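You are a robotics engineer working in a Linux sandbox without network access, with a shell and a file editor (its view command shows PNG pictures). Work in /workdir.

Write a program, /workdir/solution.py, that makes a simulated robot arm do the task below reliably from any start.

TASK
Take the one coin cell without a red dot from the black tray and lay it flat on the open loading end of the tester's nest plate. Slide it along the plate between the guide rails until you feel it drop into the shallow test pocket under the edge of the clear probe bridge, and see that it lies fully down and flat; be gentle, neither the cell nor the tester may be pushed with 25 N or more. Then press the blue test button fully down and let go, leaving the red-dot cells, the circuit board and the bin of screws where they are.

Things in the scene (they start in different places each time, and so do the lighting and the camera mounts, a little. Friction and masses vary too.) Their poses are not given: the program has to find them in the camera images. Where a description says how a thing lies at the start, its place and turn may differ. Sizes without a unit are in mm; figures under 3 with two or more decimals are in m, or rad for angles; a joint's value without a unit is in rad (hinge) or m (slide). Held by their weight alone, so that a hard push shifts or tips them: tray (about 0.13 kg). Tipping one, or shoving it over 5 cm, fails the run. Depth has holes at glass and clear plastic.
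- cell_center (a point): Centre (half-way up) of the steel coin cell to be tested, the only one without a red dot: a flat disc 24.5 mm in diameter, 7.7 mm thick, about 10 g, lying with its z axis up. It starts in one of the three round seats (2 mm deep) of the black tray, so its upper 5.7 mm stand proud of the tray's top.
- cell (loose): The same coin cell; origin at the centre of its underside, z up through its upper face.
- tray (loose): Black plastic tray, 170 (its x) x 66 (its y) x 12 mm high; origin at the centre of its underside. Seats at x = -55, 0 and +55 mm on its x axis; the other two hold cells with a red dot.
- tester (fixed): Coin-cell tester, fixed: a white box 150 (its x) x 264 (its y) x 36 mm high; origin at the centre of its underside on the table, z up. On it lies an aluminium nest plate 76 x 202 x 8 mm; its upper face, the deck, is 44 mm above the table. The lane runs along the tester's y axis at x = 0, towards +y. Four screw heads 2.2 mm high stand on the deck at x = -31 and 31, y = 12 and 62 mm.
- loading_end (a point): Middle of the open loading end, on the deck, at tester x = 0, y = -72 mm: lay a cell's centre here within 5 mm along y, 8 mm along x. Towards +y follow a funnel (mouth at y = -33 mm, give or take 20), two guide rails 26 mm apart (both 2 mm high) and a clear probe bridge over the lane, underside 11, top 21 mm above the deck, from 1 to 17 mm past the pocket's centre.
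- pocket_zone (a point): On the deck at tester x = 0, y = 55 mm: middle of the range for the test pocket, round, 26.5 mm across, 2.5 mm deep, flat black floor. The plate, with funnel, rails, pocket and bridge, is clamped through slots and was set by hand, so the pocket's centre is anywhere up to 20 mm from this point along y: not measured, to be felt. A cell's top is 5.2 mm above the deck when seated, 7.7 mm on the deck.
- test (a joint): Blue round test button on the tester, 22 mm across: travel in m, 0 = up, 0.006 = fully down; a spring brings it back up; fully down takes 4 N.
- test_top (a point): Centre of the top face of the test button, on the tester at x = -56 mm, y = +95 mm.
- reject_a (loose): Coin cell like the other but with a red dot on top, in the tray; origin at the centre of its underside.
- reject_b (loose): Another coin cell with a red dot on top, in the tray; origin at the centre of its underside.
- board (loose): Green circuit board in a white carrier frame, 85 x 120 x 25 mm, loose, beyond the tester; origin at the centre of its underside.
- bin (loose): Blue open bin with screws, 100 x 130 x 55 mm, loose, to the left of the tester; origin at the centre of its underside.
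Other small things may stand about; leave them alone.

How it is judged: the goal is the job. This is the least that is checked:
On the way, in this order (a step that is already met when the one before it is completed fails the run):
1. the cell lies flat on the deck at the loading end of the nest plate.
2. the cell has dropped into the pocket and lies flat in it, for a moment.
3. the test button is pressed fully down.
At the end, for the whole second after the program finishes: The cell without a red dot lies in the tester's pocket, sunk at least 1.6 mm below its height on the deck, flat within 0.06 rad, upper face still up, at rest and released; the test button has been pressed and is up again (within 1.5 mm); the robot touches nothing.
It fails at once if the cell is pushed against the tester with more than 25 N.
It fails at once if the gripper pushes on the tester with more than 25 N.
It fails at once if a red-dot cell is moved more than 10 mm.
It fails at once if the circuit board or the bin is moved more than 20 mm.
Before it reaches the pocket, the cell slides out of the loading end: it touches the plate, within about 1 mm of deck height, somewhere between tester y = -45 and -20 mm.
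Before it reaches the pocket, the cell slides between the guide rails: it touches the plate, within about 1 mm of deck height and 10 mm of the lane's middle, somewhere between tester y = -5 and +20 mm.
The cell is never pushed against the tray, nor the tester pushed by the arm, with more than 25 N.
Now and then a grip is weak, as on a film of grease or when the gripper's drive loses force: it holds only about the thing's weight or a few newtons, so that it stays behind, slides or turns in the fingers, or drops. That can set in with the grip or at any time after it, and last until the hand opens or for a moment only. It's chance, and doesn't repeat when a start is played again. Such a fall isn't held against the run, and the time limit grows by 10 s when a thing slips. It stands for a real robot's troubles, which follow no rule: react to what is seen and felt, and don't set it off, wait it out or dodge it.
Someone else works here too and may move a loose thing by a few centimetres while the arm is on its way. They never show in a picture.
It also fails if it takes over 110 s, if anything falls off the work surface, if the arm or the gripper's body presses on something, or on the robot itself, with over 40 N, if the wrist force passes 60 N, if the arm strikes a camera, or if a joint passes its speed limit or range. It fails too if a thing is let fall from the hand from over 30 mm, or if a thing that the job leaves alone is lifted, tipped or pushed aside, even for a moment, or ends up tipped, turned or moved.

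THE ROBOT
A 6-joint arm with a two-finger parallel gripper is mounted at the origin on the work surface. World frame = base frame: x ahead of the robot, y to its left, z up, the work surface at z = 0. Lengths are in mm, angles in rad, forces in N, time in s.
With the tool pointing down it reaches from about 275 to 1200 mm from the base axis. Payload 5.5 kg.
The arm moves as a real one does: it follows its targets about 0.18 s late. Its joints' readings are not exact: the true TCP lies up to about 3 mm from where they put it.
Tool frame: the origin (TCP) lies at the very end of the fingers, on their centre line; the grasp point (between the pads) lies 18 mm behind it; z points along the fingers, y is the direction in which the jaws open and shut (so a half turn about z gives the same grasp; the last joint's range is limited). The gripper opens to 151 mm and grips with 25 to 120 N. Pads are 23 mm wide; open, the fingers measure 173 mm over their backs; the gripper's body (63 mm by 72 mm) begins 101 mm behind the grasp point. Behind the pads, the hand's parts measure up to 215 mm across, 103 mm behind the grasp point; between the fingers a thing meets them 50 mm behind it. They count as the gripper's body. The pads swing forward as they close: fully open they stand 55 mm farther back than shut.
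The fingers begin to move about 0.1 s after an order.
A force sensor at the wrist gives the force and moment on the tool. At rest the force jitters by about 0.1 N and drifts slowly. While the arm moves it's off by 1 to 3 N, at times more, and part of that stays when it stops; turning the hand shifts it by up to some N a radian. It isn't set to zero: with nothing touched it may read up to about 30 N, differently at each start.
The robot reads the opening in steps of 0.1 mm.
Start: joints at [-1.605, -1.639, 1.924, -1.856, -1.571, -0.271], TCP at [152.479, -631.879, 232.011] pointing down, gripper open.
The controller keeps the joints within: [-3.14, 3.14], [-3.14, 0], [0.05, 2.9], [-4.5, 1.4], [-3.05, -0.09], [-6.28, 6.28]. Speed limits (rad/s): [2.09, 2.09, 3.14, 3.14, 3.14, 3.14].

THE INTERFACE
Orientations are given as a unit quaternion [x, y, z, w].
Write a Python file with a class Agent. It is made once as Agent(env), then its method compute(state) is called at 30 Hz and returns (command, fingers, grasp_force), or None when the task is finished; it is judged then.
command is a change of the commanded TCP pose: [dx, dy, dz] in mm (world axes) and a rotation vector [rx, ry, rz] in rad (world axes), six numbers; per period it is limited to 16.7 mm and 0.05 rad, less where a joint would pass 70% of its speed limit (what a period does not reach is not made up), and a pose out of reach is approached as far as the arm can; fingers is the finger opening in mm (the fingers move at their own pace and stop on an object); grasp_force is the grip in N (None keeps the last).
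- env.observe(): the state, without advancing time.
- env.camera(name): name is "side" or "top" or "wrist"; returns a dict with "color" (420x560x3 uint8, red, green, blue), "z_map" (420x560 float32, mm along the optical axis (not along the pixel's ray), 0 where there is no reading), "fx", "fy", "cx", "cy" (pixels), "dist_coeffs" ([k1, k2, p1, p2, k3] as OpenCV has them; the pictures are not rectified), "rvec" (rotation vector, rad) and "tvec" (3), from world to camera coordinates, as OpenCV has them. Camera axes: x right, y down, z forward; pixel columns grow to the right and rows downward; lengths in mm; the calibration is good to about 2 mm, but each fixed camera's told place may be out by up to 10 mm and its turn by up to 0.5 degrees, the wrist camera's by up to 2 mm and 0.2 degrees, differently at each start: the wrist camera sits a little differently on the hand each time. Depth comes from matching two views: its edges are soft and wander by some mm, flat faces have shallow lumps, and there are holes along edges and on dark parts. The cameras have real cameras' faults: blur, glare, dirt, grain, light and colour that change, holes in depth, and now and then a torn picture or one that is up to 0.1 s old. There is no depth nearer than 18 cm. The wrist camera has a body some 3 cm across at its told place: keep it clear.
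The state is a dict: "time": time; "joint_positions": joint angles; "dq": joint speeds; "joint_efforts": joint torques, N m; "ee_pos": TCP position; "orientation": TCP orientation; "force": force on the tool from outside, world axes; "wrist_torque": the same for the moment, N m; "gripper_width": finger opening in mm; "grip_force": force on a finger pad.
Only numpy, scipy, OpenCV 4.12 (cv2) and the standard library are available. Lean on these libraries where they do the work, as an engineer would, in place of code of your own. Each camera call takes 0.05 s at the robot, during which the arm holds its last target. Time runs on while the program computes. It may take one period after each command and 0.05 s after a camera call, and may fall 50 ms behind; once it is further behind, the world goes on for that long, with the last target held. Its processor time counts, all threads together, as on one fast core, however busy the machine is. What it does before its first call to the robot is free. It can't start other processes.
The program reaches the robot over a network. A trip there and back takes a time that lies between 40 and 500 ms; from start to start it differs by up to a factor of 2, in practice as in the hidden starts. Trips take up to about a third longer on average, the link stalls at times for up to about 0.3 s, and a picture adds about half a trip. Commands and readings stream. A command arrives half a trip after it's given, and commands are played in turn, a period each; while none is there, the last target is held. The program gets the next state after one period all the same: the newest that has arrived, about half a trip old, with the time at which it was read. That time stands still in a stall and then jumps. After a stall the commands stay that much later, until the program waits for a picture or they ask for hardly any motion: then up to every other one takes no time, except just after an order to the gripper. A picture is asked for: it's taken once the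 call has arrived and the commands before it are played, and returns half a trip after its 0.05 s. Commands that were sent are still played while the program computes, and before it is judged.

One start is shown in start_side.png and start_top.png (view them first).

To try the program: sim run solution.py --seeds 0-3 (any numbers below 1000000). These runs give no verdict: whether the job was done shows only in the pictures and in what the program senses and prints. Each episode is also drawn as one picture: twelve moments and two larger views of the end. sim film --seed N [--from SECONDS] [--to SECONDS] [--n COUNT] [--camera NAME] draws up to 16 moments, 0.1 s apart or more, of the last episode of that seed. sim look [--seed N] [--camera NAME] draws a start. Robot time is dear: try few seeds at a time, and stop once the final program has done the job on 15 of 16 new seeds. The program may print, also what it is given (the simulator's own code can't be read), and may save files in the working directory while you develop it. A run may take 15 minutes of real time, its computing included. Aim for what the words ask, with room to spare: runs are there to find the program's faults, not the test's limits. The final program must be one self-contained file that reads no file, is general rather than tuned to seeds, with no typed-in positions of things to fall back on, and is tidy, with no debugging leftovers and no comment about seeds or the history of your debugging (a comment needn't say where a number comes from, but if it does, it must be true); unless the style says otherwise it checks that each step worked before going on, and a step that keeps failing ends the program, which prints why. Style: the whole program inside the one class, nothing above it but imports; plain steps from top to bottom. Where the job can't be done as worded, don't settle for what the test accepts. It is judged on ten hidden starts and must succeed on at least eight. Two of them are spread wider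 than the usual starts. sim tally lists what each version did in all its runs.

View /workdir/start_side.png

View /workdir/start_top.png

```bash
cd /workdir; ls -la; sim --help; sim run --help; sim look --help; sim film --help; nproc; python3 -V
```

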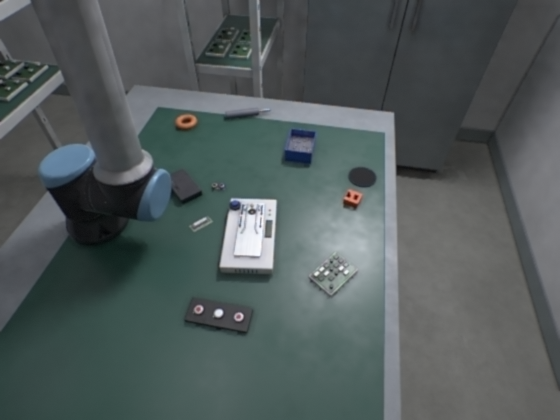

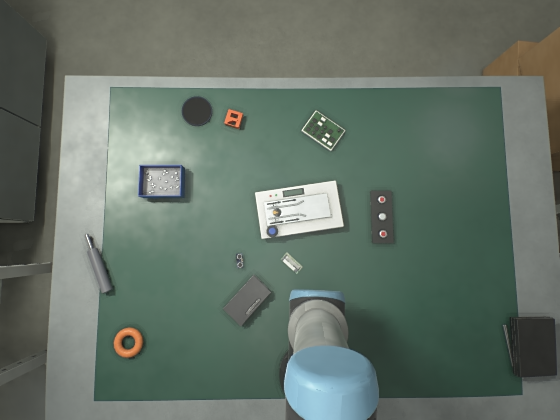

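```text
total 420
drwxr-xr-x  3 agent agent   4096 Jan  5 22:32 .
drwxr-xr-x 23 root  root    4096 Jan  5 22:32 ..
drwxr-xr-x  2 agent agent   4096 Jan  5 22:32 pics
-rw-r--r--  1 agent agent 219472 Jan  1  1970 start_side.png
-rw-r--r--  1 agent agent 192791 Jan  1  1970 start_top.png
usage: sim [-h] {run,look,film,tally} ...

positional arguments:
  {run,look,film,tally}

options:
  -h, --help            show this help message and exit
usage: sim run [-h] [--seeds SEEDS] [--film] program

positional arguments:
  program

options:
  -h, --help     show this help message and exit
  --seeds SEEDS
  --film
usage: sim look [-h] [--seed SEED] [--camera CAMERA]

options:
  -h, --help       show this help message and exit
  --seed SEED
  --camera CAMERA
usage: sim film [-h] [--seed SEED] [--from START] [--to STOP] [--n N]
                [--camera CAMERA]

options:
  -h, --help       show this help message and exit
  --seed SEED
  --from START
  --to STOP
  --n N
  --camera CAMERA
4
Python 3.13.15
```

```bash
cd /workdir; for s in 0 1 2 3 4 5; do sim look --seed $s; done; sim look --seed 0 --camera wrist; ls -la pics; sim tally; python3 -c "import cv2, scipy, numpy; print(cv2.__version__, scipy.__version__, numpy.__version__)"; python3 -c "import matplotlib"
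```

```text
picture: /workdir/pics/look_1.png
picture: /workdir/pics/look_2.png
picture: /workdir/pics/look_3.png
picture: /workdir/pics/look_4.png
picture: /workdir/pics/look_5.png
picture: /workdir/pics/look_6.png
picture: /workdir/pics/look_7.png
total 1880
drwxr-xr-x 2 agent agent   4096 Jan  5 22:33 .
drwxr-xr-x 3 agent agent   4096 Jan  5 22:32 ..
-rw-r--r-- 1 agent agent 237883 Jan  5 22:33 look_1.png
-rw-r--r-- 1 agent agent 228481 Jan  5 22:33 look_2.png
-rw-r--r-- 1 agent agent 225433 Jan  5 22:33 look_3.png
-rw-r--r-- 1 agent agent 228832 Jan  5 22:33 look_4.png
-rw-r--r-- 1 agent agent 302281 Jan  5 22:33 look_5.png
-rw-r--r-- 1 agent agent 266414 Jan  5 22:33 look_6.png
-rw-r--r-- 1 agent agent 411749 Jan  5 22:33 look_7.png
no runs yet
4.12.0 1.16.1 2.3.5
Traceback (most recent call last):
  File "<string>", line 1, in <module>
    import matplotlib
ModuleNotFoundError: No module named 'matplotlib'
```

```bash
cd /workdir; python3 -c "
import cv2,numpy as np
im=[cv2.imread(f'pics/look_{i}.png') for i in range(1,8)]
print([i.shape for i in im])
cv2.imwrite('m.png',np.vstack([np.hstack(im[0:3]),np.hstack(im[3:6])]))"
```

View /workdir/m.png

View /workdir/pics/look_7.png

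```text
[(420, 560, 3), (420, 560, 3), (420, 560, 3), (420, 560, 3), (420, 560, 3), (420, 560, 3), (420, 560, 3)]
```

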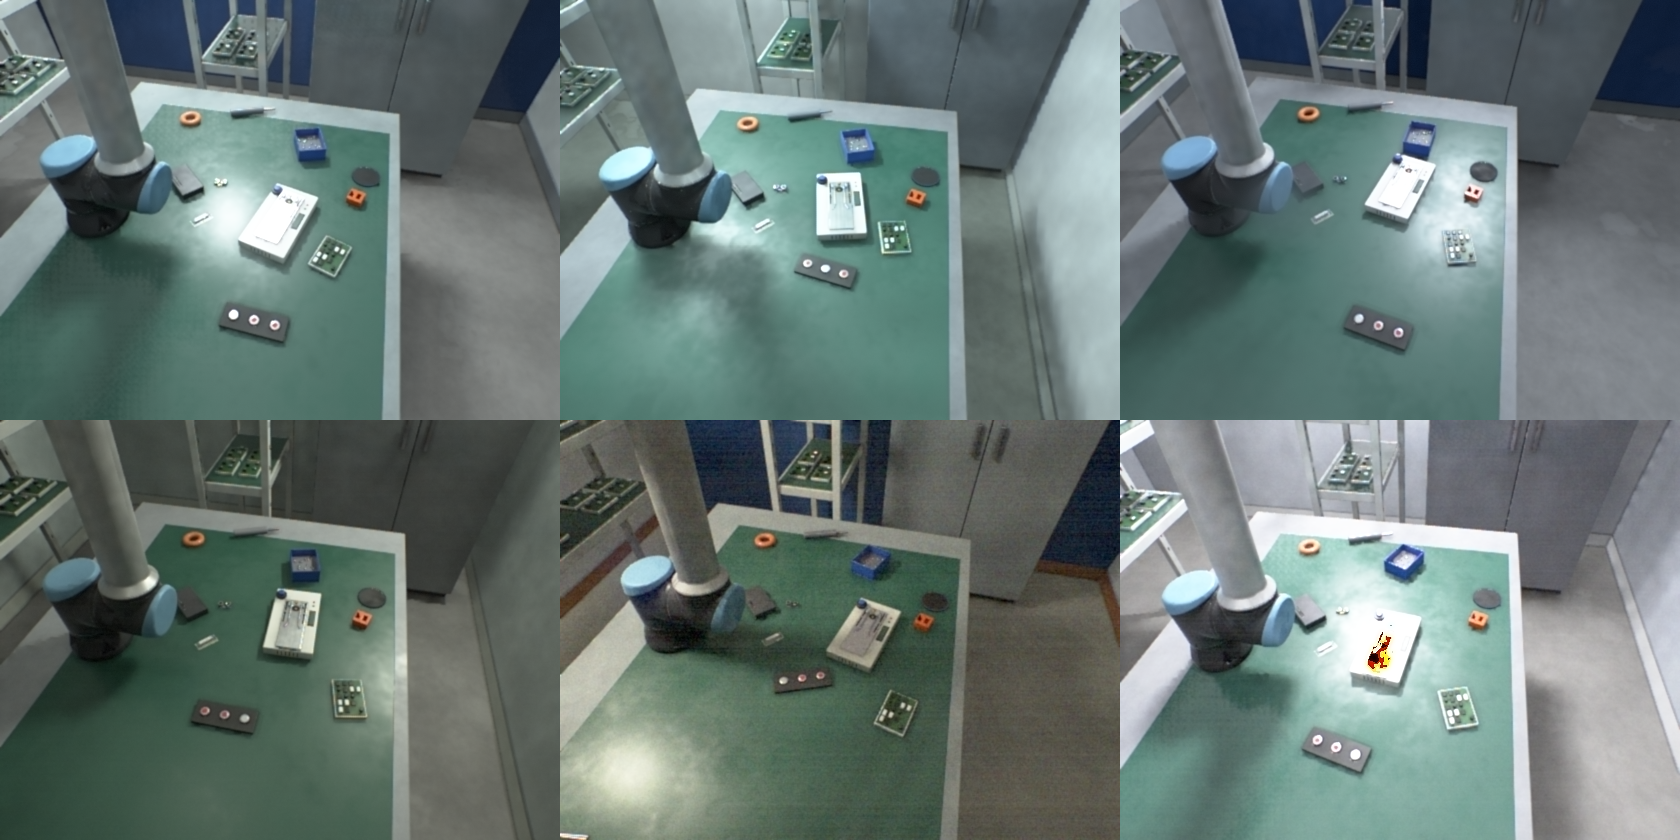

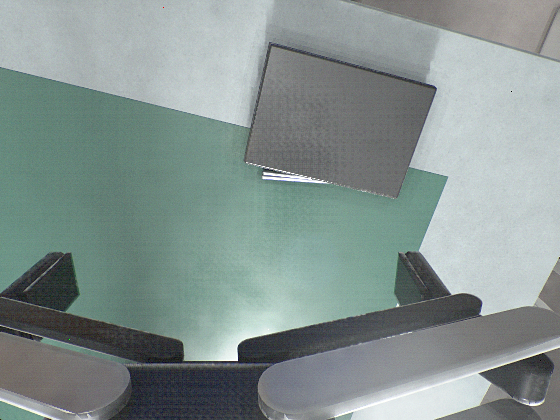

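```bash
cd /workdir; for s in 0 1 2 3 4 5 6 7 8 9 10 11; do sim look --seed $s --camera top; done >/dev/null; python3 -c "
import cv2,numpy as np
im=[cv2.imread(f'pics/look_{i}.png') for i in range(8,20)]
cv2.imwrite('m.png',np.vstack([np.hstack(im[i:i+3]) for i in (0,3,6,9)]))"
mkdir -p data
cat > p0.py <<'E'
import numpy as np, pickle, time
from scipy.spatial.transform import Rotation as R
class Agent:
    def __init__(s, env):
        s.env=env; s.g=s.run()
    def compute(s, st):
        s.st=st
        return next(s.g,None)
    def run(s):
        print(s.st)
        d={}
        for n in ('top','side','wrist'):
            d[n]=s.env.camera(n); print(n,{k:v for k,v in d[n].items() if k not in('color','z_map')}, s.env.observe()['time'])
        d['st']=s.st
        for w in (60,36,24.5,0):
            for i in range(45):
                yield np.zeros(6),w,25
                if i%3==0: print(round(s.st['time'],3),s.st['gripper_width'],s.st['grip_force'],np.round(s.st['ee_pos'],2),np.round(s.st['force'],2))
            d['w%d'%w]=s.env.camera('wrist')
        pickle.dump(d,open('data/p0.pkl','wb'))
E
sim run p0.py --seeds 0
```

View /workdir/m.png

```text
seed 0: ran (10.77 s)
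  peaks (forces smoothed over 0.04 s; joint_speed as a share of its limit): {'wrist_N': 0.25, 'joint_speed': 0.0}
  printed:
    {'time': 0.0, 'joint_positions': array([-1.60500331, -1.63870166,  1.92420625, -1.85629855, -1.5708013 ,
           -0.27100866]), 'dq': array([ 1.54093098e-03, -7.66315707e-04, -2.62313805e-03, -1.51595474e-03,
           -1.96582219e-03,  2.47096188e-06]), 'joint_efforts': array([ 1.00932164e-02, -4.02741470e+01, -4.71774257e+01, -4.53414395e+00,
           -1.71310591e-02,  3.27897271e-03]), 'ee_pos': array([ 152.47688271, -631.87520379,  232.00756565]), 'orientation': array([ 7.85682747e-01, -6.18629631e-01, -2.70169187e-06,  5.17857027e-07]), 'force': array([ 2.42104076,  4.39557306, -7.34614784]), 'wrist_torque': array([ 0.15271506, -0.01367097,  0.04286134]), 'grip_force': 0.0, 'gripper_width': 150.792}
    top {'fx': 419.3, 'fy': 419.3, 'cx': 281.16249999999997, 'cy': 184.29999999999998, 'dist_coeffs': array([ 0.16, -0.22,  0.  ,  0.  ,  0.  ]), 'rvec': array([ 2.1447041 , -2.16647863,  0.14100145]), 'tvec': array([  95.02479805,  575.92196411, 1290.67510311])} 0.325
    side {'fx': 374.24333333333334, 'fy': 374.24333333333334, 'cx': 279.5, 'cy': 209.5, 'dist_coeffs': array([-0.05,  0.06,  0.  ,  0.  ,  0.  ]), 'rvec': array([ 2.39595084,  0.25395869, -0.09272441]), 'tvec': array([-576.68724533,   19.95652371, 1200.4766055 ])} 0.7917
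    wrist {'fx': 402.78875, 'fy': 402.70125, 'cx': 281.285, 'cy': 206.9975, 'dist_coeffs': array([ 0.00702, -0.04722, -0.00076,  0.00081,  0.03211]), 'rvec': array([-0.3595097 ,  3.03171908,  0.5371485 ]), 'tvec': array([-23.87007617, 542.8332344 , 683.23125336])} 1.3167
    1.35 150.792 0.0 [ 152.48 -631.88  232.01] [ 2.54  4.17 -7.28]
    1.45 150.792 0.0 [ 152.48 -631.88  232.01] [ 2.4   4.39 -7.31]
    1.525 150.792 0.0 [ 152.48 -631.88  232.01] [ 2.33  4.33 -7.31]
    1.617 150.792 0.0 [ 152.48 -631.88  232.01] [ 2.41  4.21 -7.4 ]
    1.742 146.4 0.0 [ 152.48 -631.89  232.03] [ 2.45  4.41 -7.22]
    1.808 138.714 0.0 [ 152.48 -631.88  232.02] [ 2.56  4.48 -7.42]
    1.958 115.77799999999999 0.0 [ 152.48 -631.88  232.01] [ 2.52  4.31 -7.48]
    2.008 106.506 0.0 [ 152.48 -631.88  232.01] [ 2.59  4.43 -7.37]
    2.108 86.25399999999999 0.0 [ 152.47 -631.88  232.01] [ 2.42  4.33 -7.82]
    2.233 65.88 0.0 [ 152.48 -631.87  232.01] [ 2.49  4.49 -7.73]
    2.358 60.024 0.0 [ 152.48 -631.88  232.01] [ 2.51  4.63 -7.53]
    2.433 60.024 0.0 [ 152.48 -631.88  232.01] [ 2.42  4.37 -7.48]
    2.508 60.024 0.0 [ 152.48 -631.88  232.01] [ 2.38  4.46 -7.55]
    2.65 60.024 0.0 [ 152.48 -631.88  232.01] [ 2.67  4.48 -7.57]
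    2.733 60.024 0.0 [ 152.48 -631.88  232.01] [ 2.45  4.49 -7.52]
    3.375 60.024 0.0 [ 152.48 -631.88  232.01] [ 2.47  4.39 -7.5 ]
    3.467 60.024 0.0 [ 152.48 -631.88  232.01] [ 2.43  4.55 -7.66]
    3.533 60.024 0.0 [ 152.48 -631.88  232.01] [ 2.59  4.56 -7.49]
    3.65 60.024 0.0 [ 152.48 -631.88  232.01] [ 2.51  4.52 -7.42]
    3.783 53.68 0.0 [ 152.48 -631.88  232.01] [ 2.48  4.2  -7.72]
    3.842 44.407999999999994 0.0 [ 152.48 -631.88  232.01] [ 2.42  4.36 -7.66]
    3.925 36.111999999999995 0.0 [ 152.48 -631.87  232.  ] [ 2.46  4.44 -7.57]
    4.1 35.99 0.0 [ 152.48 -631.88  232.01] [ 2.45  4.34 -7.51]
    4.15 35.99 0.0 [ 152.48 -631.88  232.01] [ 2.32  4.66 -7.42]
    4.292 35.99 0.0 [ 152.48 -631.88  232.01] [ 2.4   4.53 -7.57]
    4.392 35.99 0.0 [ 152.47 -631.88  232.01] [ 2.58  4.37 -7.46]
    4.467 35.99 0.0 [ 152.48 -631.88  232.01] [ 2.43  4.48 -7.66]
    4.575 35.99 0.0 [ 152.48 -631.88  232.01] [ 2.49  4.5  -7.51]
    4.7 35.99 0.0 [ 152.48 -631.88  232.01] [ 2.44  4.6  -7.47]
    4.775 35.99 0.0 [ 152.48 -631.88  232.01] [ 2.43  4.36 -7.45]
    5.417 35.99 0.0 [ 152.48 -631.88  232.02] [ 2.53  4.49 -7.55]
    5.5 35.99 0.0 [ 152.48 -631.88  232.  ] [ 2.41  4.45 -7.59]
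    5.625 35.99 0.0 [ 152.48 -631.88  232.01] [ 2.47  4.6  -7.37]
    5.717 35.99 0.0 [ 152.48 -631.87  232.  ] [ 2.5   4.63 -7.6 ]
    5.808 32.208 0.0 [ 152.48 -631.88  232.01] [ 2.59  4.68 -7.63]
    5.917 24.522 0.0 [ 152.49 -631.88  232.01] [ 2.67  4.52 -7.47]
    6.0 24.522 0.0 [ 152.48 -631.88  232.01] [ 2.71  4.43 -7.39]
    6.083 24.522 0.0 [ 152.48 -631.88  232.02] [ 2.57  4.51 -7.55]
    6.217 24.522 0.0 [ 152.48 -631.87  232.01] [ 2.44  4.44 -7.47]
    6.308 24.522 0.0 [ 152.47 -631.88  232.02] [ 2.44  4.46 -7.58]
    6.417 24.522 0.0 [ 152.48 -631.88  232.01] [ 2.55  4.51 -7.58]
    6.525 24.522 0.0 [ 152.48 -631.88  232.02] [ 2.46  4.47 -7.59]
    6.617 24.522 0.0 [ 152.48 -631.88  232.01] [ 2.54  4.65 -7.45]
    6.667 24.522 0.0 [ 152.48 -631.88  232.02] [ 2.51  4.34 -7.52]
    6.808 24.522 0.0 [ 152.48 -631.88  232.01] [ 2.62  4.34 -7.48]
    7.358 24.522 0.0 [ 152.48 -631.88  232.01] [ 2.6   4.4  -7.56]
    7.517 24.522 0.0 [ 152.48 -631.88  232.01] [ 2.56  4.41 -7.47]
    7.6 24.522 0.0 [ 152.48 -631.88  232.01] [ 2.49  4.43 -7.4 ]
    7.708 24.522 0.0 [ 152.48 -631.88  232.01] [ 2.47  4.45 -7.42]
    7.808 21.96 0.0 [ 152.48 -631.88  232.01] [ 2.6   4.38 -7.62]
    7.9 7.563999999999999 0.0 [ 152.48 -631.88  232.01] [ 2.49  4.54 -7.57]
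    8.008 0.0 0.0 [ 152.48 -631.88  232.01] [ 2.54  4.47 -7.36]
    8.108 0.0 0.0 [ 152.48 -631.88  232.01] [ 2.71  4.48 -7.54]
    8.208 -0.0 0.0 [ 152.48 -631.88  232.01] [ 2.59  4.52 -7.32]
    8.3 0.0 0.0 [ 152.48 -631.88  232.02] [ 2.73  4.54 -7.58]
    8.392 0.0 0.0 [ 152.48 -631.88  232.01] [ 2.5   4.35 -7.46]
    8.508 0.0 0.0 [ 152.48 -631.88  232.01] [ 2.59  4.54 -7.55]
    8.617 0.0 0.0 [ 152.48 -631.88  232.01] [ 2.46  4.29 -7.41]
    8.7 0.0 0.0 [ 152.48 -631.88  232.01] [ 2.68  4.55 -7.46]
    8.767 -0.0 0.0 [ 152.48 -631.88  232.01] [ 2.59  4.5  -7.49]
seed 0 drawn, picture: /workdir/pics/film_1_0.png
1 run
```

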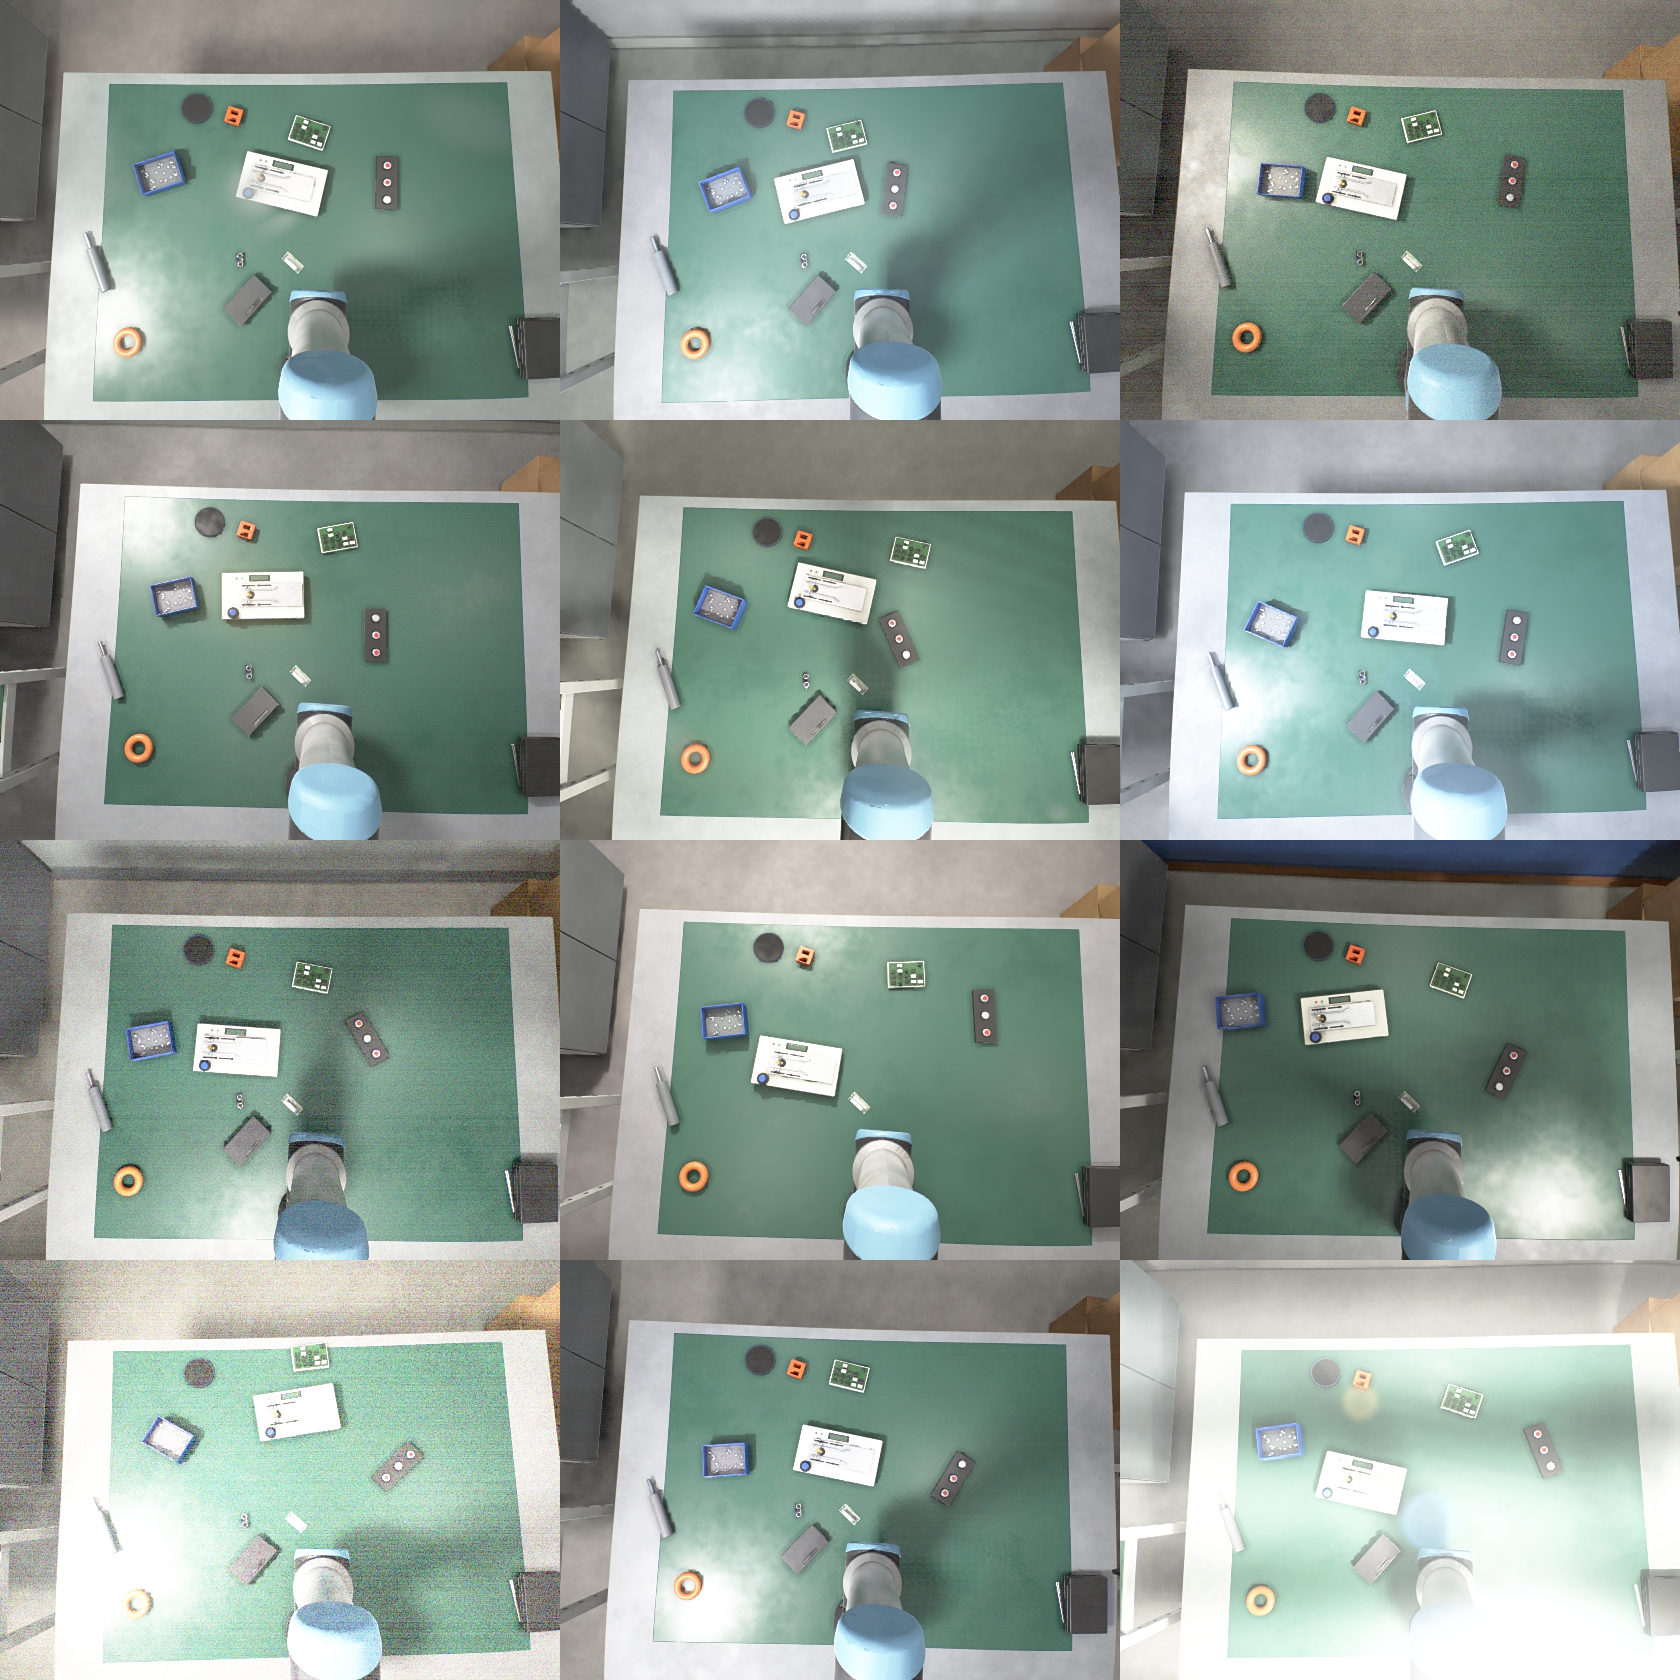

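```bash
cd /workdir; cat > u.py <<'E'
import numpy as np, cv2, pickle
from scipy.spatial.transform import Rotation as R
np.set_printoptions(precision=2,suppress=True,linewidth=180)
def K(c): return np.array([[c['fx'],0,c['cx']],[0,c['fy'],c['cy']],[0,0,1]])
def pose(c):
    Rm=R.from_rotvec(c['rvec']).as_matrix(); return Rm.T,-Rm.T@c['tvec']
def cloud(c):
    v,u=np.mgrid[:420,:560]
    n=cv2.undistortPoints(np.stack([u,v],-1).reshape(-1,1,2).astype(np.float32),K(c),c['dist_coeffs']).reshape(420,560,2)
    p=np.dstack([n,np.ones((420,560))])*c['z_map'][...,None]
    Rm,o=pose(c); P=p@Rm.T+o; P[c['z_map']==0]=np.nan; return P
def hm(c,lo,hi):
    z=cloud(c)[...,2]
    im=cv2.applyColorMap(np.clip(np.nan_to_num((z-lo)/(hi-lo))*255,0,255).astype(np.uint8),cv2.COLORMAP_TURBO); im[np.isnan(z)]=0; return im
def bgr(c): return np.ascontiguousarray(c['color'][...,::-1])
E
python3 -c "
from u import *
d=pickle.load(open('data/p0.pkl','rb'))
st=d['st'];Rt=R.from_quat(st['orientation']).as_matrix()
print(Rt)
Rm,o=pose(d['wrist']);print(Rt.T@(o-st['ee_pos']));print(Rt.T@Rm)
print(pose(d['top']),pose(d['side']))
cv2.imwrite('m.png',np.vstack([np.hstack([hm(d['top'],-15,60),hm(d['side'],-15,60),hm(d['wrist'],-15,60)]),np.hstack([bgr(d['w60']),bgr(d['w24']),bgr(d['w0'])])]))"
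```

View /workdir/m.png

```text
[[ 0.23 -0.97 -0.  ]
 [-0.97 -0.23  0.  ]
 [-0.    0.   -1.  ]]
[  94.53   24.04 -223.09]
[[-0.   -0.94 -0.34]
 [ 1.   -0.    0.  ]
 [-0.   -0.34  0.94]]
(array([[-0.01, -0.99,  0.13],
       [-1.  ,  0.01, -0.  ],
       [ 0.  , -0.13, -0.99]]), array([ 406.24,   92.42, 1353.88])) (array([[ 0.98,  0.16, -0.14],
       [ 0.21, -0.73,  0.66],
       [ 0.  , -0.67, -0.74]]), array([ 725.31, -652.82,  906.56]))
```

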